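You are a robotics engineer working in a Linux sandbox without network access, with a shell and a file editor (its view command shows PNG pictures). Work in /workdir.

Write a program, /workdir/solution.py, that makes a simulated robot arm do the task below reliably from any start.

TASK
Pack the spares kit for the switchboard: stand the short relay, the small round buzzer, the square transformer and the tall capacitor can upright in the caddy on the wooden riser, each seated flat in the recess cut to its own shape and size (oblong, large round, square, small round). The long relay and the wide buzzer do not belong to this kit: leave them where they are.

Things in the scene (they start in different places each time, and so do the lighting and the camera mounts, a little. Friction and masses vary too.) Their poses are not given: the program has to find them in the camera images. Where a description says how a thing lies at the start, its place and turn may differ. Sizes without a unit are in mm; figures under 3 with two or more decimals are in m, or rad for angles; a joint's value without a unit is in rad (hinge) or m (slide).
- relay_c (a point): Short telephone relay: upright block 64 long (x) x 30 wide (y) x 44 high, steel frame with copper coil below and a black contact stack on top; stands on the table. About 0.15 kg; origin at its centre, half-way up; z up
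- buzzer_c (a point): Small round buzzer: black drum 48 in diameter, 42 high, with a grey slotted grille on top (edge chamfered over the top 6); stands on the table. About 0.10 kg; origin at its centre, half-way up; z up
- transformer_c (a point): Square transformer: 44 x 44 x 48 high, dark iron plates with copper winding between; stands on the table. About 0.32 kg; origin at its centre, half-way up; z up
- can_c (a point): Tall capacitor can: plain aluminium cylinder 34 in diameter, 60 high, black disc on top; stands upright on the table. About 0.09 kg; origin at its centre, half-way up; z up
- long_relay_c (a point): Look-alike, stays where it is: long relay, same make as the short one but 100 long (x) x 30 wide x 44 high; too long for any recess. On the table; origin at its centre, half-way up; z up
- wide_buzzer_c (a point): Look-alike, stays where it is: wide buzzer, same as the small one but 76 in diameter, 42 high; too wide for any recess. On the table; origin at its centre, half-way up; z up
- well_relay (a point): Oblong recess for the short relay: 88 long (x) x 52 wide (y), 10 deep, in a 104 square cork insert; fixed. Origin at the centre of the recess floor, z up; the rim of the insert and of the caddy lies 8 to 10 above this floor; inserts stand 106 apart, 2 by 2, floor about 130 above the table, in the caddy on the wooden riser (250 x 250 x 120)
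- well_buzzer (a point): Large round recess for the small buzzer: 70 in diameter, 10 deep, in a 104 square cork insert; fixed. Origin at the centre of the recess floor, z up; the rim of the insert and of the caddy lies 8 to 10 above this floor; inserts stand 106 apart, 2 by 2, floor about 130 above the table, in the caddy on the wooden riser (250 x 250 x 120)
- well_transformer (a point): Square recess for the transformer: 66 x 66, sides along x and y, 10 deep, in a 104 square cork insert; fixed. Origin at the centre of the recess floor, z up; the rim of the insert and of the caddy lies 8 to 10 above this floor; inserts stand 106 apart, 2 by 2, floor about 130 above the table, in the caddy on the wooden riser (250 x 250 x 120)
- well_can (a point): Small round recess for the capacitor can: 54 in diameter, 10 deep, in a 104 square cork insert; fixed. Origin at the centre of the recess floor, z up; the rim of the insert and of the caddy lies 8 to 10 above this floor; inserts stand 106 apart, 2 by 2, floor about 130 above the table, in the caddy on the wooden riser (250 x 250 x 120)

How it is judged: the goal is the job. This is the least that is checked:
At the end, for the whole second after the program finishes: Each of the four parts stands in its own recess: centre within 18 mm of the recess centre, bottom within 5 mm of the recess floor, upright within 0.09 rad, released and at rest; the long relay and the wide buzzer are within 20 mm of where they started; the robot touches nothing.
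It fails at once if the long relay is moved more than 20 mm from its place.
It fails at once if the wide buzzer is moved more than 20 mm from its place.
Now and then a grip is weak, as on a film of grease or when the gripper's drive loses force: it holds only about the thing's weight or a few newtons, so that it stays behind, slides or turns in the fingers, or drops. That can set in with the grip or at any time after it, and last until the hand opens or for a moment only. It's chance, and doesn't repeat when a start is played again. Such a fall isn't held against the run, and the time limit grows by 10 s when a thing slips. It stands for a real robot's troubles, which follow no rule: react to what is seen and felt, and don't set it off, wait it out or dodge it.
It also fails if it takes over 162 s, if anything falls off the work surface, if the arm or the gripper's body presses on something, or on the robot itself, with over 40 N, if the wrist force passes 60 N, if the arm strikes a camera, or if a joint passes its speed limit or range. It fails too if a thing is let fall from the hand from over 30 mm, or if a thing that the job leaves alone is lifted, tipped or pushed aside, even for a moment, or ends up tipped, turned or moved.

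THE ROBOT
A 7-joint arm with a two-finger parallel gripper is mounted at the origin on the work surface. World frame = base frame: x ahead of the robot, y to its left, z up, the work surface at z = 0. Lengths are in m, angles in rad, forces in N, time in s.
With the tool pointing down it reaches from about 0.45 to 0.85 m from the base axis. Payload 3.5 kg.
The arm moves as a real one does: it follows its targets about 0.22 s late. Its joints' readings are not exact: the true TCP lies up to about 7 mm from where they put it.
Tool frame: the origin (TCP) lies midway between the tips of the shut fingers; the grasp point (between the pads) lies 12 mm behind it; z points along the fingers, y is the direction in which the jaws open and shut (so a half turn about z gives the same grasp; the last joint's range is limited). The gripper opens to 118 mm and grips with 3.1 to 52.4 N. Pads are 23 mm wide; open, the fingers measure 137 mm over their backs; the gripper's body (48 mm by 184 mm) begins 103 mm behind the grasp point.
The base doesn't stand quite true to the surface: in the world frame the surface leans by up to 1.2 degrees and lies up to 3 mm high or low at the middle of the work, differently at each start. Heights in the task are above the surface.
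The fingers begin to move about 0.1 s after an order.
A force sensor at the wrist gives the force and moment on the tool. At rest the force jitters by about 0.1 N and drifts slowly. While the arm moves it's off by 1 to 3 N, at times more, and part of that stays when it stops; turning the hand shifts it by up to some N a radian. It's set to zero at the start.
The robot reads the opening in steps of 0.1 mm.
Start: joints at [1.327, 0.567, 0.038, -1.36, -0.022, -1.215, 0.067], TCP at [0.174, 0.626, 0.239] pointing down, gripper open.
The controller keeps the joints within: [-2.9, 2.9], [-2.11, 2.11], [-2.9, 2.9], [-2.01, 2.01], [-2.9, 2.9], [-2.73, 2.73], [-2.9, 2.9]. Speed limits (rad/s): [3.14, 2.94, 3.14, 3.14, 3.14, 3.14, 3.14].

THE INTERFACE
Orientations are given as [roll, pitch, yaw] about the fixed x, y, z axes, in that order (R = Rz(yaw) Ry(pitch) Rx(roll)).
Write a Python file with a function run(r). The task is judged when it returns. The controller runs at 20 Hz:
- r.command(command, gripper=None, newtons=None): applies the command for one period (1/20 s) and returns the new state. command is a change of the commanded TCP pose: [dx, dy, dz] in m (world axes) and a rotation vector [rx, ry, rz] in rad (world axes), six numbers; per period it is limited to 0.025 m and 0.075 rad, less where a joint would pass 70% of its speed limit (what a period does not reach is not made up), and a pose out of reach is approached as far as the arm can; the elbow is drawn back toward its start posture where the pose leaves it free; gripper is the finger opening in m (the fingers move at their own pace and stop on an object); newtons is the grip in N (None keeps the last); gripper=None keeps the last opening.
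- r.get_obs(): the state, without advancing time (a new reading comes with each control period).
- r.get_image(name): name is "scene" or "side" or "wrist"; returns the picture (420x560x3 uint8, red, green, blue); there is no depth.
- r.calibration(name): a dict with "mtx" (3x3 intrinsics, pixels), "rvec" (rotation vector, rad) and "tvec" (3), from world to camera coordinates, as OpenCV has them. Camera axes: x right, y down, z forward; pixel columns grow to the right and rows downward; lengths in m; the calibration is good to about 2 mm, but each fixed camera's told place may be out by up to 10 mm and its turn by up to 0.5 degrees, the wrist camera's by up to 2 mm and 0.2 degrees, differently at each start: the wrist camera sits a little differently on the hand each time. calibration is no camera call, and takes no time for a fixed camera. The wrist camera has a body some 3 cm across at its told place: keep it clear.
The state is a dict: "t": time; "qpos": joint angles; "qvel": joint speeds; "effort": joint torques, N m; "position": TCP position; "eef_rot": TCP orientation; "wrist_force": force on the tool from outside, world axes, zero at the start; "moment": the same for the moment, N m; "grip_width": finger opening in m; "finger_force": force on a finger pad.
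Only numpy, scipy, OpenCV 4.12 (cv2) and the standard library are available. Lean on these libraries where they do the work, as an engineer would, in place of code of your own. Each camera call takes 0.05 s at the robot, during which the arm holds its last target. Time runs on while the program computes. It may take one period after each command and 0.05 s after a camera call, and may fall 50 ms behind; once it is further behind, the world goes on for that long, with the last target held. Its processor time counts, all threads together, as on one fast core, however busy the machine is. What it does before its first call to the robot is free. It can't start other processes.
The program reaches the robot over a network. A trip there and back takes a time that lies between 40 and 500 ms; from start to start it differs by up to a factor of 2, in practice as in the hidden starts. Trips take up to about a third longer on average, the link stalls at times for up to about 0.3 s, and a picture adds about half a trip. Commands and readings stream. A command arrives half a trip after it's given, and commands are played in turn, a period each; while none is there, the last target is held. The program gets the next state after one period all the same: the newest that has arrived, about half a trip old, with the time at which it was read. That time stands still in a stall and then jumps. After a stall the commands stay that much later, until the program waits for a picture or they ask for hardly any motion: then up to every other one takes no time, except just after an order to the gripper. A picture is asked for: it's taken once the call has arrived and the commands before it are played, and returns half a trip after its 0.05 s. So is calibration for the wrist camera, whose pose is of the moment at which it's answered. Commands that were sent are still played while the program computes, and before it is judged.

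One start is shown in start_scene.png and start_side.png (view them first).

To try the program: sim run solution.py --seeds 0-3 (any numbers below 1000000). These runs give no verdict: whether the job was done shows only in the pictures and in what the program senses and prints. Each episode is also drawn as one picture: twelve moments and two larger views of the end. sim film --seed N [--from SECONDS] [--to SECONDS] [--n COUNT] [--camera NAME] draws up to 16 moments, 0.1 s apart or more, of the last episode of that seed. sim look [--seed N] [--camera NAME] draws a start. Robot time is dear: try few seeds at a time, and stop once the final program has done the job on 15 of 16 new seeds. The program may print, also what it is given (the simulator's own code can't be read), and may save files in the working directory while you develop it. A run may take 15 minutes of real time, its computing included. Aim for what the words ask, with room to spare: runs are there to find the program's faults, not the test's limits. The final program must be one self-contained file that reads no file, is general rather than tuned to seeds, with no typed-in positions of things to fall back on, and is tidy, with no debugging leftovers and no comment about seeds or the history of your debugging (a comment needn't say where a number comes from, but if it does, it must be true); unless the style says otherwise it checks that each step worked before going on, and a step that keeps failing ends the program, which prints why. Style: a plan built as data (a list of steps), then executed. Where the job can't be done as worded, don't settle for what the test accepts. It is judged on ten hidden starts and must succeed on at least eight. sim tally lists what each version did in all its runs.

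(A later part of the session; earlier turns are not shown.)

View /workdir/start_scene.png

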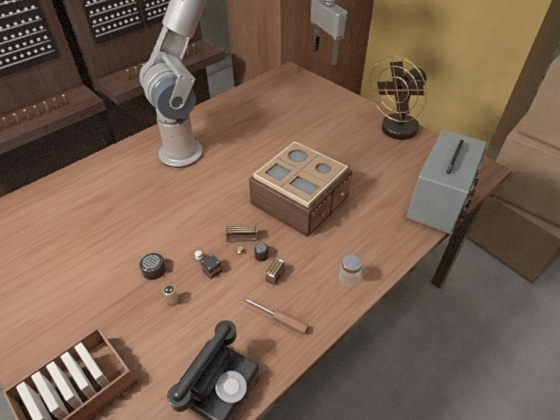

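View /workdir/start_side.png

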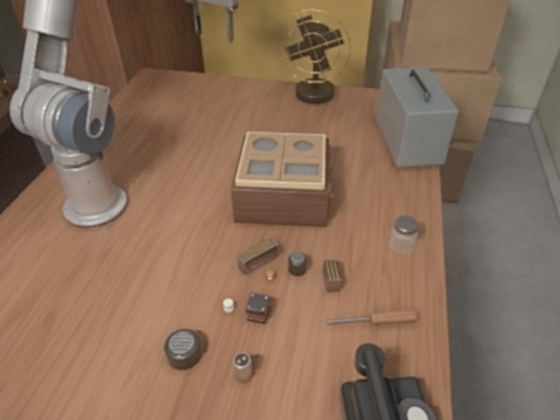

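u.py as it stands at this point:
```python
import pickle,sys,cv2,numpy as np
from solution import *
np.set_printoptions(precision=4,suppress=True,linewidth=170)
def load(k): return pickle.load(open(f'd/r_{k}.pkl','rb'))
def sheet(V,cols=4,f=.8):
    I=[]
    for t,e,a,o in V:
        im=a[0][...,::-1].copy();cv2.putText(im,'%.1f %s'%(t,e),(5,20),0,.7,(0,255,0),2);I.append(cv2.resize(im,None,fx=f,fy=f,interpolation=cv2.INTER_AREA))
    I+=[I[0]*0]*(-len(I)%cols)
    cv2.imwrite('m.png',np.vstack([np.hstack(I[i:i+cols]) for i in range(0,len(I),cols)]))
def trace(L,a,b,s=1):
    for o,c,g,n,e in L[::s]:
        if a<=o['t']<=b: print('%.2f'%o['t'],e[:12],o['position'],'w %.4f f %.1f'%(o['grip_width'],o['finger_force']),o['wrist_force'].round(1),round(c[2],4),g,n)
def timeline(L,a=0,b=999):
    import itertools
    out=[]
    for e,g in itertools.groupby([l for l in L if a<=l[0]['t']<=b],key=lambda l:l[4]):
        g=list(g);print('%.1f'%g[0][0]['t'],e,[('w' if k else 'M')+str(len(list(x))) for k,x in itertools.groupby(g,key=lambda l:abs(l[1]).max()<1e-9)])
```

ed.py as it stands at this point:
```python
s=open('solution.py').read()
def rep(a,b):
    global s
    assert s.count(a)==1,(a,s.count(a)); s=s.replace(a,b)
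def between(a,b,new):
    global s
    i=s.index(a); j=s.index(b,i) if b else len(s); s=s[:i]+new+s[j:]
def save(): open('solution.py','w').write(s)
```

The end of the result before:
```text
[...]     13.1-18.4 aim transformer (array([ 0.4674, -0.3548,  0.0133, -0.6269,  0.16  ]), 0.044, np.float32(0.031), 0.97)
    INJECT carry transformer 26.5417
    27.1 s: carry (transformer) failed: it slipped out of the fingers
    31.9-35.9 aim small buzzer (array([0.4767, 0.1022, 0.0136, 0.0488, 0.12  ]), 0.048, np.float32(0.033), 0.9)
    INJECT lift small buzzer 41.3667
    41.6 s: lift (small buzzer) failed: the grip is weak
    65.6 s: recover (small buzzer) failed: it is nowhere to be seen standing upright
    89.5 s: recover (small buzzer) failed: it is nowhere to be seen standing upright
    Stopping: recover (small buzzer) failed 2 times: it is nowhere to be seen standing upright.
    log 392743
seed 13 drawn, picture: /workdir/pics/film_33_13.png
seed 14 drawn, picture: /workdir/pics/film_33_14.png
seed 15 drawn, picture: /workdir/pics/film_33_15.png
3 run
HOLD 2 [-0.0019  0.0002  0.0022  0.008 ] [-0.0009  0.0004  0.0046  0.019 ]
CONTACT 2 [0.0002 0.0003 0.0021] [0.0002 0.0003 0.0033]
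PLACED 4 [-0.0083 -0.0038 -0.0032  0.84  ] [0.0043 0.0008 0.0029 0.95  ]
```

```bash
cd /workdir; python3 -c "
from u import *
W=[]
for k,t in ((357515,44),(385685,81),(392743,42)):
  V,L=load(k);W+=[v for v in V if v[0]>t][:4]
sheet(W)"
```

View /workdir/m.png

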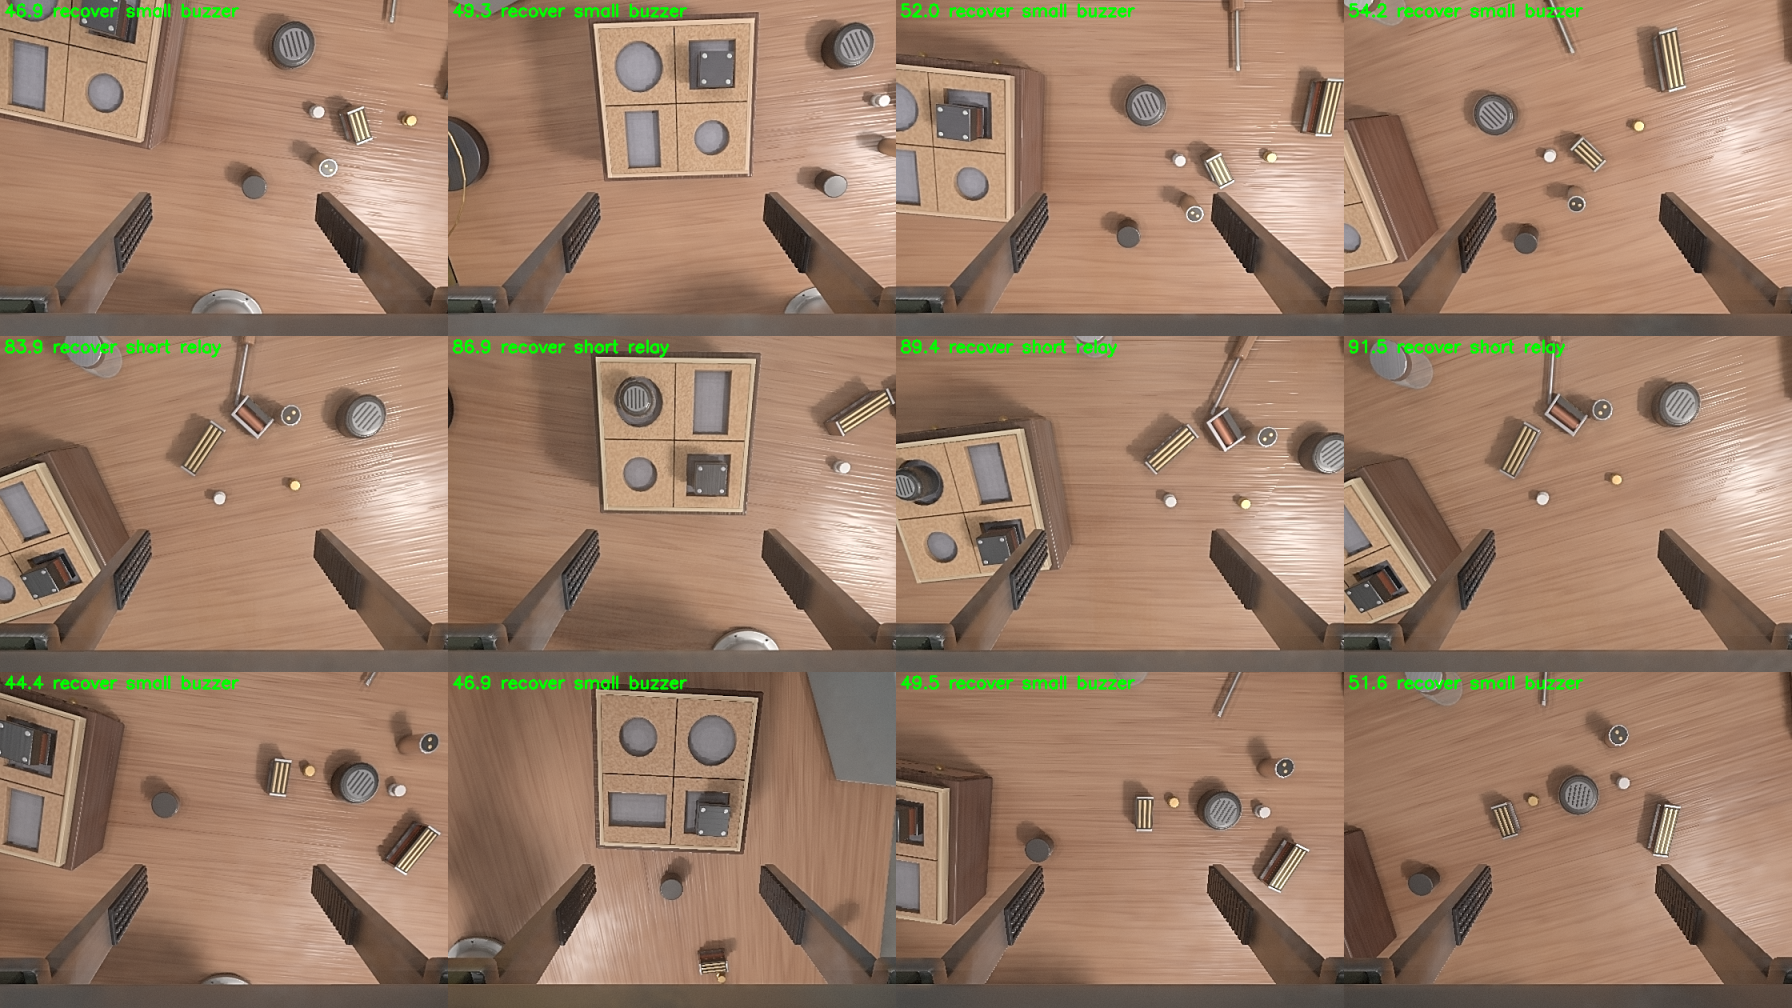

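```bash
cd /workdir; cat > t9.py <<'E'
from u import *
import glob
def bf(d,o,g,w,sc):
    slots = [(box(d * (0.54 - 0.07 * abs(k)), w * d, y=0.11 * d * k), sc) for k in range(-2, 3)]
    return Face([(disc(d - o), DARK), (disc(g * d), STEEL)] + slots, d, np.pi, 10)
C=[]
for f in glob.glob('d/r_*'):
  V,L=pickle.load(open(f,'rb'));S=[]
  for t,e,a,o in V:
    if e.startswith('survey'): v=View(*a);S.append((v,v.find(KIT[1].face,at_height(o['position'],.042),.25,2)))
  C.append(max(S,key=lambda x:x[1].score))
for o,g,w in [(6,.66,.04),(10,.66,.04),(10,.65,.05),(10,.68,.04),(12,.66,.04),(10,.66,.034),(10,.66,.045)]:
  f=bf(48,o,g,w,DARK);s=[v.refine(f,x) for v,x in C];print(o,g,w,np.sort([x.score for x in s]).round(2),np.mean([x.centre[2] for x in s]))
E
python3 t9.py; cat > maps.py <<'E'
from u import *
import glob
I=[]
for f in glob.glob('d/g_*'):
  G,a,b=pickle.load(open(f,'rb'))
  for im,lo,hi,yaw,op,cl in G:
    im=im[...,::-1].copy()
    for m,c in ((lo,(0,0,255)),(hi,(255,0,0))): cv2.drawContours(im,cv2.findContours(cv2.resize(np.uint8(m<=0),(322,322)),1,1)[0],-1,c,1)
    for s in (-1,1): cv2.polylines(im,[np.int32(turn(yaw).apply([[x,s*(op*500+y),0] for x,y in ((-11,0),(11,0),(11,10),(-11,10))])[:,:2]+160)],True,(0,255,0))
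    cv2.putText(im,'%.0f'%(cl*1000),(5,20),0,.7,(0,255,0),2);I.append((cl,im))
I=[x[1] for x in sorted(I,key=lambda x:x[0])[:15]];I+=[I[0]*0]*(-len(I)%5)
cv2.imwrite('m.png',np.vstack([np.hstack(I[i:i+5]) for i in range(0,len(I),5)]))
E
python3 maps.py
```

View /workdir/m.png

```bash
cd /workdir; sed -n 1,470p solution.py
```

```bash
cd /workdir; sed -n '470,$p' solution.py
```

```text
6 0.66 0.04 [0.67 0.79 0.79 0.83 0.85 0.85 0.86 0.86 0.88 0.88 0.88 0.89 0.9  0.9  0.93] 0.04250297602930548
10 0.66 0.04 [0.57 0.78 0.82 0.84 0.85 0.85 0.85 0.86 0.86 0.87 0.88 0.89 0.91 0.91 0.93] 0.047084689277775364
10 0.65 0.05 [0.55 0.78 0.81 0.84 0.84 0.85 0.85 0.85 0.86 0.86 0.88 0.89 0.91 0.91 0.93] 0.04709211631275946
10 0.68 0.04 [0.52 0.78 0.81 0.84 0.84 0.85 0.85 0.86 0.86 0.87 0.88 0.89 0.91 0.91 0.93] 0.03967708562586145
12 0.66 0.04 [0.34 0.76 0.79 0.82 0.82 0.82 0.83 0.84 0.85 0.85 0.86 0.88 0.89 0.9  0.9 ] 0.0458537572561994
10 0.66 0.034 [0.61 0.79 0.84 0.84 0.85 0.85 0.86 0.87 0.87 0.88 0.88 0.89 0.92 0.92 0.94] 0.05003883299332638
10 0.66 0.045 [0.56 0.79 0.84 0.85 0.85 0.86 0.86 0.87 0.87 0.88 0.89 0.9  0.92 0.92 0.94] 0.04642408121419775
```

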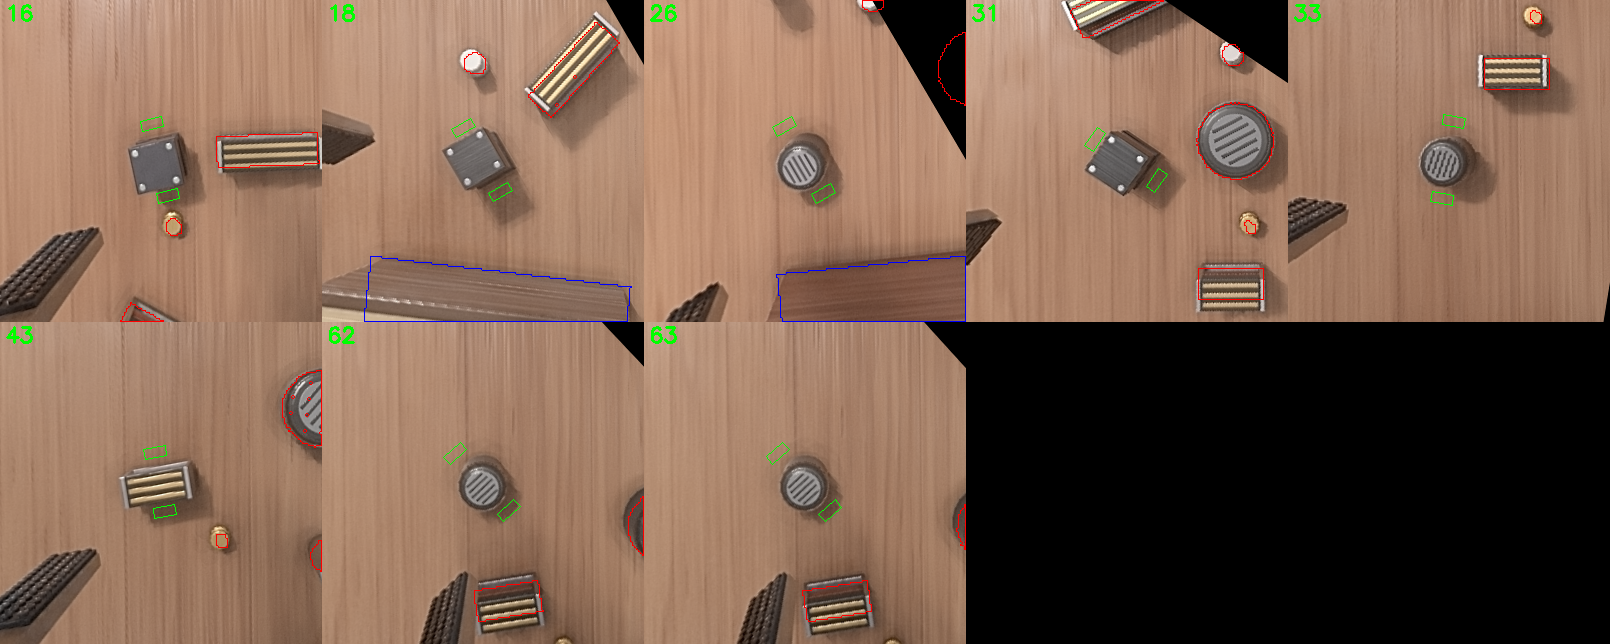

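```text
"""Pack the switchboard spares kit: four parts, each stood in its own recess.

Things are found by matching drawings of their top faces to the camera pictures.
The job is a list of steps (build_plan) that execute() works through.  Every step
checks its result; a failed step sends the plan back, and one that keeps failing
ends the program.
"""
from collections import Counter, deque
from contextlib import suppress
from dataclasses import dataclass, replace
from functools import cached_property
from itertools import product
from typing import Callable, Optional

import cv2
import numpy as np
from scipy.ndimage import map_coordinates
from scipy.optimize import least_squares, linear_sum_assignment
from scipy.spatial.transform import Rotation

UP = np.array([0.0, 0.0, 1.0])

# Arm and hand
SHOULDER = np.array([0.0, 0.0, 0.283])
WRIST_TO_TCP = 0.339
WRIST_RANGE = (0.497, 0.895)   # usable distances from shoulder to wrist
MAX_TWIST = 2.4                # hand yaw, measured from the arm's direction
STEP_LENGTH, STEP_TURN = 0.02, 0.065
CREEP_STEP, CREEP_LEAD = 0.00035, 0.0022
FULL_OPEN = 0.118
FINGER_THICKNESS, FINGER_WIDTH = 0.011, 0.023
GRIP_FORCE, FIRM_FORCE, CONTACT_FORCE = 28.0, 20.0, 4.0

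# Caddy
FLOOR_HEIGHT, RECESS_DEPTH, INSERT_PITCH, RISER_SIZE = 0.130, 0.010, 0.106, 0.250

# Working heights and margins
TRAVEL_HEIGHT = 0.235          # fingertips and a held part clear the packed caddy
SURVEY_HEIGHT = 0.35
TIP_HEIGHT = 0.018             # fingertips above the bottom of a gripped part
JAW_GAPS = (0.010, 0.006)      # on each side of a part before gripping it: roomy, tight
HOVER = 0.04                   # above the seated pose; a part that has slid still clears the rim

GOOD_MATCH, FAIR_MATCH = 0.74, 0.62   # to recognise a face anywhere, and where it is expected


class StepFailed(Exception):
    """A step did not have the result it should; `postpone` if packing the others first may help."""

    def __init__(self, reason, postpone=False):
        super().__init__(reason)
        self.postpone = postpone


def wrap(angle, period=2 * np.pi):
    return (angle + period / 2) % period - period / 2


def azimuth(point):
    return np.arctan2(point[1], point[0])


def turn(yaw, pitch=0.0, roll=0.0):
    return Rotation.from_euler("xyz", [roll, pitch, yaw])


def at_height(point, z):
    return np.array([point[0], point[1], z])


def patch(length, width, spacing=0.003):
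    """Points that cover a level rectangle about the origin."""
    xs, ys = (np.linspace(-s / 2, s / 2, int(s / spacing) + 2) for s in (length, width))
    return np.array(list(product(xs, ys, [0.0])))


RISER_POINTS = patch(RISER_SIZE + 0.01, RISER_SIZE + 0.01, spacing=0.0014)
BODY_POINTS = np.vstack([patch(0.048, 0.184, 0.008) + [0, 0, -0.115],      # gripper body, tool frame
                         patch(0.04, 0.04, 0.008) + [0.08, 0, -0.185]])    # wrist camera


# ---------------------------------------------------------------- drawings (mm)

WOOD, CORK, FELT = (165, 118, 92), (190, 145, 108), (130, 130, 130)
DARK, STEEL, BRASS = (78, 78, 78), (180, 180, 182), (225, 195, 145)


def features(rgb, blur):
    """Two channels that lighting changes little: log brightness and warmth of colour."""
    rgb = rgb.astype(np.float32) + 12
    fine, coarse = (cv2.GaussianBlur(rgb, (0, 0), sigma) for sigma in (blur, 2.5 * blur))
    red, blue = coarse[..., 0], coarse[..., 2]
    brightness = np.log(cv2.cvtColor(fine, cv2.COLOR_RGB2GRAY))
    return np.dstack([brightness, 3 * (red - blue) / (red + blue)])


def box(length, width, x=0.0, y=0.0):
    return lambda u, v: (abs(u - x) <= length / 2) & (abs(v - y) <= width / 2)


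def disc(diameter, x=0.0, y=0.0):
    return lambda u, v: np.hypot(u - x, v - y) <= diameter / 2


class Face:
    """A flat pattern drawn from (shape, colour) layers; the first layer is its outline."""

    PIXEL_SIZES = np.array([0.0005, 0.0008, 0.0011, 0.0016, 0.004])

    def __init__(self, layers, size, symmetry, turns, weights=(1, 1), grain=1.0):
        self.res = grain / 4000
        self.middle = int(2 * size / grain) + 40
        index = np.arange(-self.middle, self.middle + 1)
        cols, rows = np.meshgrid(index, index)
        u, v = cols * grain / 4, rows * grain / 4
        picture = np.full(u.shape + (3,), WOOD, np.uint8)
        for shape, colour in layers:
            picture[shape(u, v)] = colour
        inside = layers[0][0](u, v)
        self.weights = np.float32(weights)
        self.turns = np.arange(turns) * symmetry / turns
        self.blurred = [features(picture, 0.8 * p / self.res) * self.weights for p in self.PIXEL_SIZES]
        self.mask = cv2.erode(np.uint8(inside), np.ones((11, 11)))
        self.sampled = (self.mask > 0) & (cols % 4 == 2) & (rows % 4 == 2)
        self.points = np.c_[u[self.sampled], v[self.sampled], np.zeros(self.sampled.sum())] / 1000
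        self.radius = np.linalg.norm(self.points, axis=1).max()
        x, y, _ = self.points.T / self.radius
        self.shading = np.linalg.qr(np.c_[np.ones_like(x), x, y, x * x, x * y, y * y])[0]

    def pattern(self, samples):
        """Samples taken at `points`, without smooth shading and at unit contrast."""
        return normalised(samples - self.shading @ (self.shading.T @ samples))

    def seen_with(self, pixel_size):
        return self.blurred[np.argmin(abs(self.PIXEL_SIZES - pixel_size))]

    def stamp(self, yaw, res):
        """The turned pattern and its mask, at `res` metres a pixel."""
        half = int(self.radius / res) + 3
        warp = cv2.getRotationMatrix2D((self.middle, self.middle), -np.degrees(yaw), self.res / res)
        warp[:, 2] += half - self.middle
        return [cv2.warpAffine(image, warp, (2 * half + 1,) * 2) for image in (self.seen_with(res), self.mask)]


def relay_face(length):
    frame = [(box(4, 30, x=side * (length / 2 - 2)), STEEL) for side in (-1, 1)]
    contacts = [(box(length - 12, 4.2, y=y), BRASS) for y in (-9, 0, 9)]
    return Face([(box(length, 30), DARK)] + frame + contacts, length, np.pi, 24)


def buzzer_face(d):
    slots = [(box(d * (0.54 - 0.07 * abs(k)), 0.04 * d, y=0.11 * d * k), DARK) for k in range(-2, 3)]
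    return Face([(disc(d - 6), DARK), (disc(0.66 * d), STEEL)] + slots, d, np.pi, 10)


def transformer_face():
    screws = [(disc(6, x, y), STEEL) for x, y in product((-16, 16), repeat=2)]
    return Face([(box(44, 44), DARK)] + screws, 44, np.pi / 2, 8)


def can_face():
    terminals = [(disc(6, x), BRASS) for x in (-6, 6)]
    return Face([(disc(33), STEEL), (disc(28), DARK)] + terminals, 34, np.pi, 6)


def recess_face(shape):
    """An insert; its rim hides a little of the floor."""
    return Face([(box(98, 98), CORK), (lambda u, v: shape(1.05 * u, 1.05 * v), FELT)],
                98, np.pi, 2, weights=(0, 1), grain=2.0)


CADDY_FACE = Face([(box(220, 220), CORK)] + [(disc(66, x, y), FELT) for x, y in product((-53, 53), repeat=2)],
                  220, np.pi / 2, 12, weights=(0.3, 1), grain=4.0)


@dataclass(frozen=True, eq=False)
class Part:
    name: str
    size: tuple                       # length, width, height
    symmetry: Optional[float]         # the turn that leaves its outline the same; None if round
    face: Face
    recess: Optional[Face] = None     # None for the look-alikes
    recess_size: Optional[tuple] = None

    @property
    def height(self):
        return self.size[2]

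    @cached_property
    def footprint(self):
        points = patch(*self.size[:2], spacing=0.0015)
        return points if self.symmetry else points[np.linalg.norm(points, axis=1) <= self.size[0] / 2]


KIT = [
    Part("transformer", (0.044, 0.044, 0.048), np.pi / 2, transformer_face(), recess_face(box(66, 66)), (0.066, 0.066)),
    Part("small buzzer", (0.048, 0.048, 0.042), None, buzzer_face(48), recess_face(disc(70)), (0.070, 0.070)),
    Part("short relay", (0.064, 0.030, 0.044), np.pi, relay_face(64), recess_face(box(88, 52)), (0.088, 0.052)),
    Part("capacitor can", (0.034, 0.034, 0.060), None, can_face(), recess_face(disc(54)), (0.054, 0.054)),
]
LOOK_ALIKES = [
    Part("long relay", (0.100, 0.030, 0.044), np.pi, relay_face(100)),
    Part("wide buzzer", (0.076, 0.076, 0.042), None, buzzer_face(76)),
]


# ---------------------------------------------------------------------- vision

@dataclass
class Sighting:
    """Where a face is: its centre and yaw, how well it matched, and where it was seen from."""
    centre: np.ndarray
    yaw: float
    score: float = 0.0
    eye: Optional[np.ndarray] = None


def normalised(samples):
    samples = samples - samples.mean(axis=0)
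    return samples.ravel() / (np.linalg.norm(samples) + 1e-9)


class View:
    """A picture, with the place (eye) and orientation (camera to world) it was taken from."""

    def __init__(self, rgb, intrinsics, eye, rotation, blockers=()):
        self.rgb, self.eye, self.focal = rgb, eye, intrinsics[0, 0]
        self.projection = intrinsics @ rotation.inv().as_matrix()
        self.features = features(rgb, 0.7)
        self.clear = self.outside(blockers)

    def outside(self, solids):
        """Mask of the pixels that show none of these convex solids, each given by its points."""
        mask = np.ones(self.rgb.shape[:2], np.uint8)
        for points in solids:
            if np.all((points - self.eye) @ self.projection[2] > 0.01):
                cv2.fillConvexPoly(mask, cv2.convexHull(np.int32(self.project(points))), 0)
        return mask

    def project(self, points):
        rays = (points - self.eye) @ self.projection.T
        return rays[:, :2] / rays[:, 2:]

    def sample(self, image, points):
        return map_coordinates(image, self.project(points).T[::-1], order=1, output=float)

    def from_above(self, image, corner, cells, res):
        """`image` laid out on the level square that begins at `corner`."""
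        homography = self.projection @ np.c_[[res, 0, 0], [0, res, 0], corner - self.eye]
        return cv2.warpPerspective(image, homography, (cells, cells),
                                   flags=cv2.WARP_INVERSE_MAP | cv2.INTER_LINEAR)

    def search(self, face, around, reach, count=1, res=0.0016, turns=None):
        """The best rough matches of a level face within `reach` of the point `around`."""
        turns = face.turns if turns is None else turns
        stamps = [face.stamp(yaw, res) for yaw in turns]
        span = int(reach / res)
        half = span + len(stamps[0][1]) // 2
        corner = around - [half * res, half * res, 0]
        plane = self.from_above(self.features, corner, 2 * half + 1, res) * face.weights
        clear = self.from_above(self.clear, corner, 2 * half + 1, res)

        # The contrast is normalised once, under the mean of all the turned masks.
        window = np.mean([mask for _, mask in stamps], axis=0, dtype=np.float32)

        def local_mean(image):
            return cv2.matchTemplate(np.float32(image), window / window.sum(), cv2.TM_CCORR)

        variance = local_mean((plane ** 2).sum(axis=2)) - sum(local_mean(c) ** 2 for c in cv2.split(plane))
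        scores = []
        for stamp, mask in stamps:
            kernel = np.zeros_like(stamp)
            kernel[mask > 0] = normalised(stamp[mask > 0]).reshape(-1, 2)
            scores.append(cv2.matchTemplate(plane, kernel, cv2.TM_CCORR))
        best = np.max(scores, axis=0) / np.sqrt(window.sum() * np.maximum(variance, 0.02))
        best *= local_mean(clear) > 0.9
        found = []
        for _ in range(count):
            _, score, _, (col, row) = cv2.minMaxLoc(best)
            yaw = turns[np.argmax([s[row, col] for s in scores])]
            found.append(Sighting(around + [(col - span) * res, (row - span) * res, 0], yaw, score, self.eye))
            cv2.circle(best, (col, row), int(min(face.radius, reach / 5) / res), 0, -1)
        return found

    def mismatch(self, face, distance):
        """A function that compares the face, put at (centre, rotation), with the picture."""
        expected = face.pattern(face.seen_with(distance / self.focal)[face.sampled])

        def residual(centre, rotation):
            points = rotation.apply(face.points) + centre
            seen = np.stack([self.sample(self.features[..., c], points) for c in (0, 1)], axis=1)
            return face.pattern(seen * face.weights) - expected
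        return residual

    def refine(self, face, guess):
        """Fit the place and yaw of a level face; its apparent size gives the distance."""
        residual = self.mismatch(face, np.linalg.norm(guess.centre - self.eye))
        limits = np.array([0.03, 0.03, 0.05, np.inf])
        fit = least_squares(lambda d: residual(guess.centre + d[:3], turn(guess.yaw + d[3])), np.zeros(4),
                            x_scale=[0.001, 0.001, 0.004, 0.04], ftol=1e-3, max_nfev=15)
        centre, yaw = guess.centre + fit.x[:3], guess.yaw + fit.x[3]
        visible = self.sample(self.clear, turn(yaw).apply(face.points) + centre).mean()
        return Sighting(centre, yaw, (1 - fit.cost) * visible * np.all(abs(fit.x) < limits), self.eye)

    def find(self, face, around, reach, count=1, turns=None):
        rough = self.search(face, around, reach, count, turns=turns)
        return max((self.refine(face, guess) for guess in rough), key=lambda s: s.score)

    def held(self, part, hold, position, hand):
        """How a part sits in the hand now, given how it was gripped; None if its top is not seen."""
        residual = self.mismatch(part.face, np.linalg.norm(position + hand.apply(hold.top) - self.eye))

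        def misfit(p):
            return residual(position + hand.apply(p[:3]), hand * turn(0, p[4], np.pi).inv() * turn(p[3]))

        def fitted(start):
            return least_squares(misfit, start, x_scale=[0.001, 0.001, 0.002, 0.04, 0.08], ftol=1e-3, max_nfev=20)

        gripped = np.r_[hold.top, hold.yaw, hold.pitch]
        fit = fitted(gripped)
        if 1 - fit.cost < GOOD_MATCH:
            shifts = product(np.arange(-0.021, 0.022, 0.003), [0], np.arange(0, 0.03, 0.005), [0], (-0.5, 0, 0.5))
            starts = sorted((gripped + shift for shift in shifts), key=lambda p: np.linalg.norm(misfit(p)))
            fit = min([fit] + [fitted(start) for start in starts[:5]], key=lambda f: f.cost)
        return Hold(fit.x[:3], *fit.x[3:]) if 1 - fit.cost > FAIR_MATCH else None

    @cached_property
    def not_table(self):
        """Mask of the pixels whose colour is not that of the table, in light or in shadow."""
        red, green, blue = cv2.split(cv2.GaussianBlur(np.float32(self.rgb) + 4, (0, 0), 1.2))
        warmth = (red - blue) / (red + blue)
        hue = (green - blue) / np.maximum(red - blue, 1)
        odd = (warmth < 0.5 * np.median(warmth)) | (abs(hue - np.median(hue)) > 0.17)
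        return cv2.morphologyEx(np.uint8(odd), cv2.MORPH_OPEN, np.ones((3, 3)))


def fuse(sightings):
    """Triangulate; the distance along a line of sight counts far less than its direction."""
    weights = []
    for s in sightings:
        ray = (s.centre - s.eye) / np.linalg.norm(s.centre - s.eye)
        weights.append(np.eye(3) - 0.998 * np.outer(ray, ray))
    centre = np.linalg.solve(sum(weights), sum(w @ s.centre for w, s in zip(weights, sightings)))
    return replace(max(sightings, key=lambda s: s.score), centre=centre)


class ClearanceMap:
    """Distance to the nearest obstacle, on a level square about a point.

    Obstacles are the known solids, and whatever else most views agree is not table.
    """

    RES, CELLS = 0.002, 161

    def __init__(self, around, views, solid_points):
        self.corner = around - np.array([1, 1, 0]) * self.RES * (self.CELLS // 2)
        votes, looks = np.zeros((2, self.CELLS, self.CELLS))
        for view, usable in views:
            votes += view.from_above(view.not_table * usable, self.corner, self.CELLS, self.RES)
            looks += view.from_above(usable, self.corner, self.CELLS, self.RES)
        edges = np.arange(self.CELLS + 1) - 0.5
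        solid = np.histogram2d(*self.cells(solid_points), bins=[edges, edges])[0] > 0
        clutter = np.uint8((votes > 0.7 * looks) & (votes >= 2))
        solid |= cv2.morphologyEx(clutter, cv2.MORPH_OPEN, np.ones((2, 2))) > 0
        outside, inside = (cv2.distanceTransform(np.uint8(m), cv2.DIST_L2, 5) for m in (~solid, solid))
        self.distance = (np.minimum(outside, self.CELLS) - inside) * self.RES

    def cells(self, points):
        return ((points - self.corner)[:, 1::-1] / self.RES).T

    def least(self, points):
        return map_coordinates(self.distance, self.cells(points), order=1, mode="nearest").min()


# ---------------------------------------------------------------------- motion

@dataclass
class Pose:
    """A hand pose with level jaws: pointing down, turned by yaw, pitched about the jaw axis."""
    position: np.ndarray
    yaw: float
    pitch: float = 0.0

    @property
    def rotation(self):
        return turn(self.yaw, self.pitch, np.pi)

    @property
    def twist(self):
        return wrap(self.yaw - azimuth(self.position))

    def moved(self, offset):
        return replace(self, position=self.position + offset)

    def at(self, z):
        return replace(self, position=at_height(self.position, z))

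    def overreach(self, spare=0.012):
        """How far the wrist is beyond (+) or short of (-) its range, less `spare` at each end."""
        distance = np.linalg.norm(self.position - self.rotation.apply([0, 0, WRIST_TO_TCP]) - SHOULDER)
        return distance - np.clip(distance, WRIST_RANGE[0] + spare, WRIST_RANGE[1] - spare)

    def reachable(self, spare=0.012):
        return self.overreach(spare) == 0 and abs(self.twist) < MAX_TWIST

    def within_reach(self):
        """This pose, shifted toward or away from the base as far as the arm needs."""
        pose, outward = self, turn(azimuth(self.position)).apply([1, 0, 0])
        for _ in range(6):
            pose = pose.moved(-outward * pose.overreach())
        return pose

    def polar(self):
        x, y, z = self.position
        return np.array([np.hypot(x, y), azimuth(self.position), z, self.twist, self.pitch])

    @staticmethod
    def from_polar(radius, bearing, z, twist=0.0, pitch=0.0):
        return Pose(np.array([radius * np.cos(bearing), radius * np.sin(bearing), z]), bearing + twist, pitch)


class Arm:
    """Smooth moves, the gripper and the cameras, on top of the robot's interface."""

    def __init__(self, robot):
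        self.robot = robot
        self.intrinsics, eye, rotation = self.camera("wrist")
        self.state = robot.get_obs()
        position, hand = self.measured()
        self.mount = hand.inv().apply(eye - position), hand.inv() * rotation
        self.target = Pose(position, self.state["eef_rot"][2])

    def camera(self, name):
        told = self.robot.calibration(name)
        rotation = Rotation.from_rotvec(np.ravel(told["rvec"])).inv()
        return np.array(told["mtx"]), -rotation.apply(np.ravel(told["tvec"])), rotation

    def measured(self):
        return np.array(self.state["position"]), Rotation.from_euler("xyz", self.state["eef_rot"])

    def send(self, pose, opening=None):
        change = np.r_[pose.position - self.target.position, (pose.rotation * self.target.rotation.inv()).as_rotvec()]
        self.state = self.robot.command(change, opening, GRIP_FORCE)
        self.target = pose

    def wait(self, periods):
        for _ in range(periods):
            self.send(self.target)

    def move(self, goal, speed=1.0, watch=None):
        """Swing about the base to `goal`, calling `watch` after every period."""
        start, change = self.target.polar(), goal.polar() - self.target.polar()
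        length = np.linalg.norm(change[:3] * [1, max(start[0], start[0] + change[0]), 1])
        angle = np.hypot(change[1] + change[3], change[4])
        periods = int(max(length / STEP_LENGTH, angle / STEP_TURN) / speed) + 1
        pace = np.convolve(np.ones(periods), np.hanning(12)[1:-1])
        for share in np.cumsum(pace) / pace.sum():
            self.send(Pose.from_polar(*(start + share * change)))
            if watch:
                watch()

    def settle(self, drift=0.0015):
        """Wait until the hand is at its target and three readings differ by less than `drift`."""
        recent = deque(maxlen=3)
        for _ in range(80):
            before = self.state["t"]
            self.wait(1)
            if self.state["t"] == before:
                continue
            position, rotation = self.measured()
```

```text
            position, rotation = self.measured()
            error = np.r_[position - self.target.position, 0.3 * (rotation * self.target.rotation.inv()).as_rotvec()]
            recent.append(error)
            if len(recent) == recent.maxlen and np.ptp(recent, axis=0).max() < drift and abs(error).max() < 0.004:
                return
        self.target = Pose(self.measured()[0], self.state["eef_rot"][2], self.state["eef_rot"][1])
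        raise StepFailed("the hand did not reach its target")

    def touch_down(self, lowest, watch=None):
        """Creep down until something pushes back; False if nothing does above z = `lowest`.

        The target leads the measured hand by only a few millimetres, which bounds the
        force however late the readings are.
        """
        self.settle()
        unloaded = self.state["wrist_force"][2]
        offset = np.clip(self.target.position[2] - self.state["position"][2], -0.0015, 0)
        for _ in range(300):
            if watch:
                watch()
            z = self.state["position"][2] + offset
            if self.state["wrist_force"][2] - unloaded > CONTACT_FORCE or unloaded > 2 * CONTACT_FORCE:
                self.send(self.target.at(z + 0.0005))
                return True
            if z < lowest:
                break
            step = np.clip(self.target.position[2] - z + CREEP_LEAD, CREEP_STEP / 10, CREEP_STEP)
            self.send(self.target.moved(-UP * step))
        return False

    def set_jaws(self, opening):
        self.send(self.target, opening)

    def await_jaws(self, done):
        for _ in range(60):
            if done(self.state["grip_width"], self.state["finger_force"]):
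                return True
            self.wait(1)
        return False

    def fixed_view(self, name):
        return View(self.robot.get_image(name), *self.camera(name))

    def look(self):
        """A wrist picture taken at rest, with the hand masked out."""
        self.settle(drift=0.0005)
        rgb = self.robot.get_image("wrist")
        self.state = self.robot.get_obs()
        position, hand = self.measured()
        gap = self.state["grip_width"] / 2
        blocks = [((-0.028, 0.028), (-0.1, 0.1), (-0.12, -0.112))]
        blocks += [((-0.014, 0.014), (side * gap, side * (gap + 0.014)), (-0.115, 0.002)) for side in (-1, 1)]
        blockers = [position + hand.apply(list(product(*block))) for block in blocks]
        return View(rgb, self.intrinsics, position + hand.apply(self.mount[0]), hand * self.mount[1], blockers)

    def travel(self, goal, watch=None):
        """Go to a pose at or above travel height, rising straight up first if need be."""
        if self.target.position[2] < TRAVEL_HEIGHT - 0.001:
            self.move(self.target.at(TRAVEL_HEIGHT).within_reach(), watch=watch)
        self.move(goal.within_reach(), watch=watch)

    def stereo(self, pose, baseline):
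        """Two pictures from either side of `pose`, the nearer side first."""
        sides = [pose.moved(pose.rotation.apply([0, side * baseline / 2, 0])) for side in (-1, 1)]
        views = []
        for side in sorted(sides, key=lambda s: np.linalg.norm(s.position - self.target.position)):
            self.travel(side)
            views.append(self.look())
        return views


# ----------------------------------------------------------------------- steps

@dataclass
class Hold:
    """How a part sits in the hand."""
    top: np.ndarray    # centre of its top face, tool frame
    yaw: float         # its yaw less the hand's
    pitch: float       # the hand's pitch at which it is upright


@dataclass
class Grasp:
    pose: Pose
    width: float
    opening: float
    clearance: float


class Job:
    """What is known about the scene, and the steps that the plan is made of."""

    def __init__(self, robot):
        self.arm = Arm(robot)
        self.caddy = None          # sighting of the middle of the four recess floors
        self.caddy_lookout = None  # hand pose from which the caddy is photographed
        self.caddy_views = []
        self.recesses = {}         # part -> sighting of its recess floor
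        self.tops = {}             # part -> latest sighting of its top face
        self.table_views = []      # (view, usable pixels) pairs that show the clutter
        self.grasp = None
        self.hold = None
        self.rest = None           # hand pose at which the held part can be let go

    # Finding things

    def find_caddy(self):
        ahead = np.array([WRIST_RANGE[0], 0, FLOOR_HEIGHT])
        seen = [self.arm.fixed_view(name).search(CADDY_FACE, ahead, 0.7, res=0.006)[0] for name in ("side", "scene")]
        self.centre_on_caddy(seen)

    def centre_on_caddy(self, seen):
        self.caddy = max(seen, key=lambda s: s.score)
        if self.caddy.score < 0.5:
            raise StepFailed("the caddy is not in view")
        bearing = azimuth(self.caddy.centre)
        yaw = bearing + wrap(self.caddy.yaw - bearing, np.pi / 2)
        self.caddy_lookout = Pose(self.caddy.centre + turn(yaw).apply([-0.06, 0, 0.24]), yaw)

    def view_caddy(self):
        self.caddy_views = self.arm.stereo(self.caddy_lookout, 0.16)

    def measure_recesses(self):
        self.view_caddy()
        views = self.caddy_views
        self.centre_on_caddy([view.search(CADDY_FACE, self.caddy.centre, 0.08, res=0.004)[0] for view in views])
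        yaw = self.caddy_lookout.yaw
        slots = self.caddy.centre + turn(yaw).apply(list(product((-1, 1), (-1, 1), [0]))) * INSERT_PITCH / 2
        turns = [yaw, yaw + np.pi / 2]
        scores = [[sum(view.search(part.recess, slot, 0.03, turns=turns)[0].score for view in views)
                   for slot in slots] for part in KIT]
        for part, slot in zip(KIT, slots[linear_sum_assignment(scores, maximize=True)[1]]):
            seen = [view.find(part.recess, slot, 0.03, turns=turns) for view in views]
            if min(s.score for s in seen) < 0.8:
                raise StepFailed(f"the recess for the {part.name} was not recognised")
            # What shows is the floor cropped by the rim, so it appears half-way up the recess.
            recess = fuse(seen)
            self.recesses[part] = replace(recess, centre=recess.centre - UP * RECESS_DEPTH / 2)
        floors = np.array([recess.centre for recess in self.recesses.values()])
        spokes = floors - floors.mean(axis=0)
        if np.any(abs(np.linalg.norm(spokes, axis=1) - INSERT_PITCH / np.sqrt(2)) > 0.006):
            raise StepFailed("the recesses do not lie two by two")
        yaw += np.mean([wrap(azimuth(spoke) - np.pi / 4 - yaw, np.pi / 2) for spoke in spokes])
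        self.caddy = Sighting(floors.mean(axis=0), yaw)

    def stations(self):
        """Viewpoints that cover the arm's reach, on the side away from the caddy first."""
        side = -np.sign(azimuth(self.caddy.centre))
        arcs = [(0.55, (0.0, 0.3, 0.6, 0.9)), (0.68, (0.6, 0.15, -0.3, -0.6))]
        return [Pose.from_polar(radius, side * b, SURVEY_HEIGHT) for radius, bearings in arcs for b in bearings]

    def survey(self):
        """Sweep the table until every part and look-alike is recognised."""
        candidates, views = [], []
        for station in self.stations():
            self.arm.travel(station)
            view = self.arm.look()
            views.append(view)
            for part in KIT + LOOK_ALIKES:
                rough = view.search(part.face, at_height(station.position, part.height), 0.25, count=2, res=0.002)
                candidates += [(part, view.refine(part.face, guess)) for guess in rough if guess.score > 0.3]
            self.tops = {}
            # The short relay's drawing also fits one end of the long relay, so look-alikes get a head start.
            for part, seen in sorted(candidates, key=lambda c: -c[1].score - 0.1 * (c[0] in LOOK_ALIKES)):
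                if seen.score > GOOD_MATCH and part not in self.tops and not self.taken(seen, part):
                    self.tops[part] = seen
            missing = [part.name for part in KIT + LOOK_ALIKES if part not in self.tops]
            if not missing and len(views) >= 3:
                for part in KIT + LOOK_ALIKES:
                    self.relocate(part, views, 0.02)
                self.table_views = self.without_parts(views)
                return
        raise StepFailed("could not find the " + ", ".join(missing))

    def taken(self, seen, part):
        """Whether another part already accounts for this sighting."""
        return any(np.linalg.norm((seen.centre - top.centre)[:2]) < 0.03
                   for other, top in self.tops.items() if other is not part)

    def relocate(self, part, views, reach):
        """Update where a part stands; returns the number of views that show it."""
        seen = [view.find(part.face, self.tops[part].centre, reach, count=3) for view in views]
        seen = [s for s in seen if s.score > FAIR_MATCH and not self.taken(s, part)]
        if seen:
            self.tops[part] = fuse(seen)
        return len(seen)

    def footprint(self, part):
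        return self.tops[part].centre + turn(self.tops[part].yaw).apply(part.footprint)

    def without_parts(self, views):
        """Pair each view with the mask of its pixels that show neither the hand nor a part."""
        solids = [np.vstack([self.footprint(part) - UP * drop for drop in (0, part.height)]) for part in self.tops]
        return [(view, cv2.erode(view.clear * view.outside(solids), np.ones((9, 9)))) for view in views]

    # Choosing poses

    def seated_pose(self, part, hold):
        """The hand pose that stands the held part in the middle of its recess, if one can be reached."""
        recess = self.recesses[part]
        yaw = self.caddy.yaw
        if part.symmetry:
            yaw += wrap(recess.yaw - hold.yaw - yaw, part.symmetry)
        for offset in sorted(np.arange(-np.pi, np.pi, part.symmetry or np.pi / 4), key=abs):
            pose = Pose(recess.centre + UP * part.height, yaw + offset, hold.pitch)
            pose = pose.moved(-pose.rotation.apply(hold.top))
            if pose.reachable():
                return pose
        return None

    def hold_from(self, part, pose):
        top = self.tops[part]
        return Hold(pose.rotation.inv().apply(top.centre - pose.position), top.yaw - pose.yaw, pose.pitch)

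    def choose_grasp(self, part, views):
        """The workable grasp that leaves the most room around fingers, body and camera."""
        top = self.tops[part]
        tips = top.centre - UP * (part.height - TIP_HEIGHT)
        riser = self.caddy.centre + turn(self.caddy.yaw).apply(RISER_POINTS)
        if tips[2] > self.caddy.centre[2]:
            views, riser = [], riser[:0]
        others = [self.footprint(other) for other in self.tops if other is not part]
        low = ClearanceMap(tips, views, np.vstack(others + [riser]))
        high = ClearanceMap(tips + UP * 0.1, views, riser)

        options = []
        for offset in np.arange(0, 2 * np.pi, np.pi / 2 if part.symmetry else np.pi / 18):
            yaw = top.yaw + offset
            width = part.size[1] if abs(np.cos(offset)) > 0.5 else part.size[0]
            # Near the base the arm reaches only with the hand leaning.
            poses = (Pose(tips, yaw, pitch) for pitch in sorted(np.linspace(-0.36, 0.36, 19), key=abs))
            pose = next((p for p in poses if p.reachable() and self.seated_pose(part, self.hold_from(part, p))), None)
            for gap in JAW_GAPS if pose else ():
                sweep = gap + FINGER_THICKNESS
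                fingers = np.vstack([patch(FINGER_WIDTH, sweep) + [0, side * (width + sweep) / 2, -behind]
                                     for side, behind in product((-1, 1), (0, 0.04))])
                clearance = min(low.least(tips + pose.rotation.apply(fingers)),
                                high.least(tips + pose.rotation.apply(BODY_POINTS)) - 0.005)
                merit = (min(clearance, 0.02) + min(clearance, 0.007) + 1.5 * gap
                         - 0.003 * abs(pose.twist) - 0.02 * abs(pose.pitch) - 0.2 * width)
                options.append((merit, Grasp(pose, width, width + 2 * gap, clearance)))
        if not options:
            raise StepFailed("it is out of reach")
        return max(options, key=lambda option: option[0])[1]

    # Moving a part

    def aim(self, part):
        """Measure the part from close by and settle on a grasp."""
        pose = self.choose_grasp(part, self.table_views).pose
        views = self.arm.stereo(pose.at(max(TRAVEL_HEIGHT, pose.position[2] + 0.19)), 0.14)
        if not self.relocate(part, views, 0.03):
            raise StepFailed("it does not stand where it was seen")
        self.grasp = self.choose_grasp(part, self.table_views + self.without_parts(views))
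        if self.grasp.clearance < 0.002:
            raise StepFailed("there is no room for the fingers", postpone=True)

    def pick(self, part):
        arm, grasp = self.arm, self.grasp
        arm.set_jaws(grasp.opening)
        arm.travel(grasp.pose.at(TRAVEL_HEIGHT))
        arm.move(grasp.pose.moved(UP * 0.06))
        arm.settle()
        if not arm.await_jaws(lambda width, _: abs(width - grasp.opening) < 0.002):
            raise StepFailed("the jaws did not take their opening")
        arm.move(grasp.pose, speed=0.15, watch=self.check_unobstructed(arm.state["wrist_force"][2]))
        arm.settle()
        self.rest, self.hold = grasp.pose, self.hold_from(part, grasp.pose)
        arm.set_jaws(0.0)
        arm.await_jaws(lambda width, force: force > FIRM_FORCE or width < grasp.width - 0.006)
        if abs(arm.state["grip_width"] - grasp.width) > 0.005:
            raise StepFailed("the jaws did not close on it")
        self.check_gripped()

    def check_unobstructed(self, unloaded):
        def watch():
            if self.arm.state["wrist_force"][2] - unloaded > 2 * CONTACT_FORCE:
                self.arm.send(self.arm.target.moved(UP * STEP_LENGTH))
                raise StepFailed("the hand met something on its way down")
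        return watch

    def holding(self):
        return self.hold is not None and self.arm.state["grip_width"] > self.grasp.width - 0.006

    def check_held(self):
        if not self.holding():
            raise StepFailed("it slipped out of the fingers")

    def check_gripped(self):
        self.check_held()
        if self.arm.state["finger_force"] < FIRM_FORCE:
            raise StepFailed("the grip is weak")

    def lift(self, part):
        self.arm.move(self.rest.moved(UP * HOVER), speed=0.3, watch=self.check_gripped)
        self.arm.move(self.rest.at(TRAVEL_HEIGHT).within_reach(), watch=self.check_gripped)

    def carry(self, part):
        seated = self.seated_pose(part, self.hold)
        self.arm.travel(seated.at(TRAVEL_HEIGHT), watch=self.check_held)
        self.rest = seated
        self.arm.move(seated.moved(UP * HOVER), watch=self.check_held)

    def align(self, part):
        """See whether the part has slid or turned in the fingers, and allow for it."""
        view = self.arm.look()
        self.check_held()
        hold = view.held(part, self.hold, *self.arm.measured())
        if hold is None:
            raise StepFailed("its top is not to be seen between the fingers")
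        print("HOLD", hold.top - self.hold.top, round(hold.pitch - self.hold.pitch, 3))
        if np.linalg.norm(hold.top - self.hold.top) < 0.006 and abs(hold.pitch - self.hold.pitch) < 0.1:
            return
        rest = Pose(self.rest.position + self.rest.rotation.apply(self.hold.top), self.rest.yaw, hold.pitch)
        rest = rest.moved(-rest.rotation.apply(hold.top))
        if not rest.reachable(spare=0.003):
            raise StepFailed("it has turned too far in the fingers")
        self.hold, self.rest = hold, rest
        self.arm.move(rest.moved(UP * HOVER / 2), speed=0.4, watch=self.check_held)

    def seat(self, part):
        self.arm.move(self.rest.moved(UP * (RECESS_DEPTH + 0.002)), speed=0.2, watch=self.check_held)
        if not self.arm.touch_down(self.rest.position[2] - 0.008, self.check_held):
            raise StepFailed("it did not meet the recess floor")
        print("CONTACT", self.arm.state["position"] - self.rest.position)

    def release(self, part):
        arm = self.arm
        opening = max(self.grasp.opening, arm.state["grip_width"] + 0.008)
        arm.set_jaws(opening)
        if not arm.await_jaws(lambda width, _: width > opening - 0.003):
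            raise StepFailed("the jaws did not open")
        self.hold = None
        self.withdraw()

    def withdraw(self):
        """Raise the empty hand straight up, then open it."""
        arm = self.arm
        arm.move(arm.target.moved(UP * 0.085).within_reach(), speed=0.35)
        arm.set_jaws(FULL_OPEN)

    def inspect(self, part):
        self.arm.travel(replace(self.arm.target, position=at_height(self.recesses[part].centre, TRAVEL_HEIGHT + 0.04)))
        self.caddy_views = [self.arm.look()]
        self.confirm(part)

    def confirm(self, part):
        """Check in the latest pictures of the caddy that the part is seated."""
        recess = self.recesses[part]
        self.tops[part] = replace(recess, centre=recess.centre + UP * part.height)
        if not self.relocate(part, self.caddy_views, 0.03):
            raise StepFailed("it does not stand in its recess")
        print("PLACED", self.tops[part].centre - recess.centre - UP * part.height, round(self.tops[part].score, 2))
        if not self.is_seated(part):
            raise StepFailed("it stands on the rim of its recess")

    def is_seated(self, part):
        """Whether the part's whole outline lies inside its recess, at the height of the floor."""
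        recess = self.recesses[part]
        outline = turn(-recess.yaw).apply(self.footprint(part) - recess.centre)
        spread = np.linalg.norm(2 * outline[:, :2] / part.recess_size, np.inf if part.symmetry else 2, axis=1)
        return spread.max() < 1.0 and abs(outline[0, 2] - part.height) < 0.012

    # Recovering

    def set_down(self, part):
        """Lower a held part onto its resting place, by touch alone if it cannot be seen."""
        arm = self.arm
        if np.linalg.norm((arm.target.position - self.rest.position)[:2]) > 0.02:
            arm.travel(self.rest.at(TRAVEL_HEIGHT), watch=self.check_held)
        if arm.target.position[2] > self.rest.position[2] + HOVER / 2:
            arm.move(self.rest.moved(UP * HOVER), speed=0.6, watch=self.check_held)
            with suppress(StepFailed):
                self.align(part)
                self.seat(part)
                return
        arm.touch_down(self.rest.position[2] - 0.002, self.check_held)

    def recover(self, part):
        """Empty the hand, then find the part again and return the steps it needs."""
        arm = self.arm
        with suppress(StepFailed):
            self.check_held()
            self.set_down(part)
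        lost_at = arm.measured()[0]
        if self.holding():
            if lost_at[2] > self.rest.position[2] + HOVER + 0.005:
                raise StepFailed("it could not be set down")
            self.release(part)
        else:
            self.hold = None
            self.withdraw()
        lookout = Pose(at_height(lost_at, SURVEY_HEIGHT), azimuth(lost_at))
        for station in [lookout, self.caddy_lookout] + self.stations():
            arm.travel(station)
            view = arm.look()
            rough = [guess for level in (0, self.caddy.centre[2] + RECESS_DEPTH / 2) for guess in
                     view.search(part.face, at_height(station.position, level + part.height), 0.25, count=3, res=0.002)]
            seen = [view.refine(part.face, guess) for guess in rough if guess.score > 0.3]
            seen = [s for s in seen if s.score > GOOD_MATCH and not self.taken(s, part)]
            if seen:
                self.tops[part] = max(seen, key=lambda s: s.score)
                self.relocate(part, [view], 0.02)
                return [Step(Job.inspect, part)] if self.is_seated(part) else packing_steps(part)
        raise StepFailed("it is nowhere to be seen standing upright")


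# ------------------------------------------------------------------------ plan

@dataclass(frozen=True)
class Step:
    action: Callable
    part: Optional[Part] = None
    tries: int = 4

    def __str__(self):
        return self.action.__name__.replace("_", " ") + (f" ({self.part.name})" if self.part else "")


FINAL_CHECK = [Step(Job.view_caddy)] + [Step(Job.confirm, part) for part in KIT]


def packing_steps(part):
    return [Step(action, part) for action in
            (Job.aim, Job.pick, Job.lift, Job.carry, Job.align, Job.seat, Job.release, Job.inspect)]


def build_plan():
    plan = [Step(Job.find_caddy), Step(Job.measure_recesses), Step(Job.survey)]
    for part in KIT:
        plan += packing_steps(part)
    return plan + FINAL_CHECK


def replan(remaining, failed, postpone):
    """The steps to take after one has failed: its part is packed anew, now or after the others."""
    if failed.part is None:
        return [failed] + remaining
    others = [step for step in remaining if step.part is not failed.part and step not in FINAL_CHECK]
    work = others + packing_steps(failed.part) if postpone else [Step(Job.recover, failed.part, tries=2)] + others
    return work + FINAL_CHECK


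def execute(job, plan):
    failures = Counter()
    while plan:
        step, *plan = plan
        try:
            further = step.action(job, step.part) if step.part else step.action(job)
            plan = (further or []) + plan
        except StepFailed as failure:
            failures[step] += 1
            print(f"{job.arm.state['t']:.1f} s: {step} failed: {failure}")
            if failures[step] == step.tries:
                print(f"Stopping: {step} failed {step.tries} times: {failure}.")
                return
            plan = replan(plan, step, failure.postpone)
    print("Kit packed: all four parts were seen seated in their recesses.")


def run(r):
    execute(Job(r), build_plan())
```

```bash
cd /workdir; cat > p7.py <<'E'
from ed import *
import re,ed
rep("GOOD_MATCH, FAIR_MATCH = 0.74, 0.62","GOOD_MATCH, FAIR_MATCH = 0.68, 0.60")
rep("# to recognise a face anywhere, and where it is expected\n","# to recognise a face anywhere, and where it is expected\nMAX_TILT = 0.13                # a part that rests on the rim of its recess leans more than this\n")
rep("(disc(33), STEEL), (disc(28), DARK)","(disc(33.5), STEEL), (disc(28.5), DARK)")
between("        fit = fitted(gripped)","        return Hold(",'''        shifts = product(np.arange(-0.021, 0.022, 0.003), [0], np.arange(0, 0.03, 0.005), [0], (-0.4, 0, 0.4))
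        starts = sorted((gripped + shift for shift in shifts), key=lambda p: np.linalg.norm(misfit(p)))
        fit = min((fitted(start) for start in [gripped] + starts[:3]), key=lambda f: f.cost)
''')
rep('''    def held(self''','''    def tilt(self, face, seen):
        """How far a sighted face is from level."""
        residual = self.mismatch(face, np.linalg.norm(seen.centre - self.eye))
        fit = least_squares(lambda d: residual(seen.centre + d[:3], turn(seen.yaw + d[3], *d[4:])), np.zeros(6),
                            x_scale=[0.001, 0.001, 0.004, 0.04, 0.1, 0.1], ftol=1e-3, max_nfev=15)
        return np.hypot(*fit.x[4:])

    def held(self''')
rep("    eye: Optional[np.ndarray] = None\n","    eye: Optional[np.ndarray] = None\n    tilt: float = 0.0\n")
between("        seen = [view.find(part.face, self.tops","        return len(seen)",'''        seen = {view: view.find(part.face, self.tops[part].centre, reach, count=3) for view in views}
        seen = {view: s for view, s in seen.items() if s.score > FAIR_MATCH and not self.taken(s, part)}
        if seen:
            tilt = min(view.tilt(part.face, s) for view, s in seen.items())
            self.tops[part] = replace(fuse(list(seen.values())), tilt=tilt)
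''')
rep("solid |= cv2.morphologyEx(clutter, cv2.MORPH_OPEN, np.ones((2, 2))) > 0","solid |= cv2.dilate(cv2.medianBlur(clutter, 3), np.ones((3, 3))) > 0")
rep("> 0.17)","> 0.14)")
rep("Whether the part's whole outline lies inside its recess, at the height of the floor.","Whether the part stands level in the caddy with its whole outline inside its recess.")
rep("- part.height) < 0.012","- part.height) < 0.025 and self.tops[part].tilt < MAX_TILT")
rep('''        offset = np.clip(''','''        if unloaded > 2 * CONTACT_FORCE:    # pressing on something already
            return True
        offset = np.clip(''')
rep(" or unloaded > 2 * CONTACT_FORCE:",":")
rep('''        arm.move(grasp.pose, speed=0.15, watch=self.check_unobstructed(arm.state["wrist_force"][2]))
''','''        unloaded = arm.state["wrist_force"][2]
        arm.move(grasp.pose, speed=0.15, watch=lambda: self.check_unobstructed(unloaded))
''')
between("    def check_unobstructed","    def holding",'''    def check_unobstructed(self, unloaded):
        if self.arm.state["wrist_force"][2] - unloaded > 2 * CONTACT_FORCE:
            self.arm.send(self.arm.target.moved(UP * STEP_LENGTH))
            raise StepFailed("the hand met something on its way down")

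''')
rep('''the first layer is its outline."""''','''the first layer is its outline.

    It is searched for at `turns` yaws spread over `symmetry`, sampled every `grain` mm,
    and compared by brightness and warmth in the proportion `weights`.
    """''')
rep("STEP_LENGTH, STEP_TURN = 0.02, 0.065","STEP_LENGTH, STEP_TURN = 0.02, 0.065      # per period, at full speed")
rep("CREEP_STEP, CREEP_LEAD = 0.00035, 0.0022","CREEP_STEP, CREEP_LEAD = 0.00035, 0.0022  # when feeling for contact")
save()
E
python3 p7.py; cat > t10.py <<'E'
from u import *
import glob,collections
T=collections.defaultdict(list)
for f in glob.glob('d/r_*'):
  V,L=pickle.load(open(f,'rb'))
  for t,e,a,o in V:
    for p in KIT:
      if e in('inspect '+p.name,'recover '+p.name) or (e.startswith('view_c') and t>60):
        v=View(*a);s=v.find(p.face,at_height(o['position'],.128+p.height),.2,2);s=v.find(p.face,s.centre,.02,3)
        if s.score>.7 and s.centre[2]>.15: T[p.name,e[:4]].append(v.tilt(p.face,s))
for k in sorted(T): print(k,np.sort(T[k]).round(2))
E
python3 t10.py
```

```text
('capacitor can', 'insp') [0.01 0.01 0.03 0.03 0.03 0.03 0.03 0.03 0.03 0.03 0.03 0.04 0.04 0.04 0.04 0.04 0.04 0.05 0.05 0.06 0.06 0.06 0.06 0.06 0.06 0.06 0.07 0.08 0.08 0.08 0.08 0.09 0.11
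 0.11 0.12 0.16]
('short relay', 'insp') [0.01 0.01 0.01 0.01 0.03 0.03 0.04 0.04 0.04 0.04 0.05 0.05 0.05 0.06 0.06 0.06 0.17 0.17]
('short relay', 'reco') [0.04 0.17]
('small buzzer', 'insp') [0.01 0.01 0.02 0.03 0.04 0.05 0.06 0.06 0.07 0.07 0.09 0.09 0.1 ]
('small buzzer', 'reco') [0.03]
('transformer', 'insp') [0.01 0.01 0.01 0.01 0.01 0.02 0.02 0.02 0.02 0.02 0.02 0.02 0.02 0.02 0.02 0.02 0.03 0.03 0.03 0.03 0.03 0.04 0.04 0.06]
('transformer', 'reco') [0.   0.02 0.02 0.02 0.02 0.04 0.04 0.04 0.05 0.05]
```

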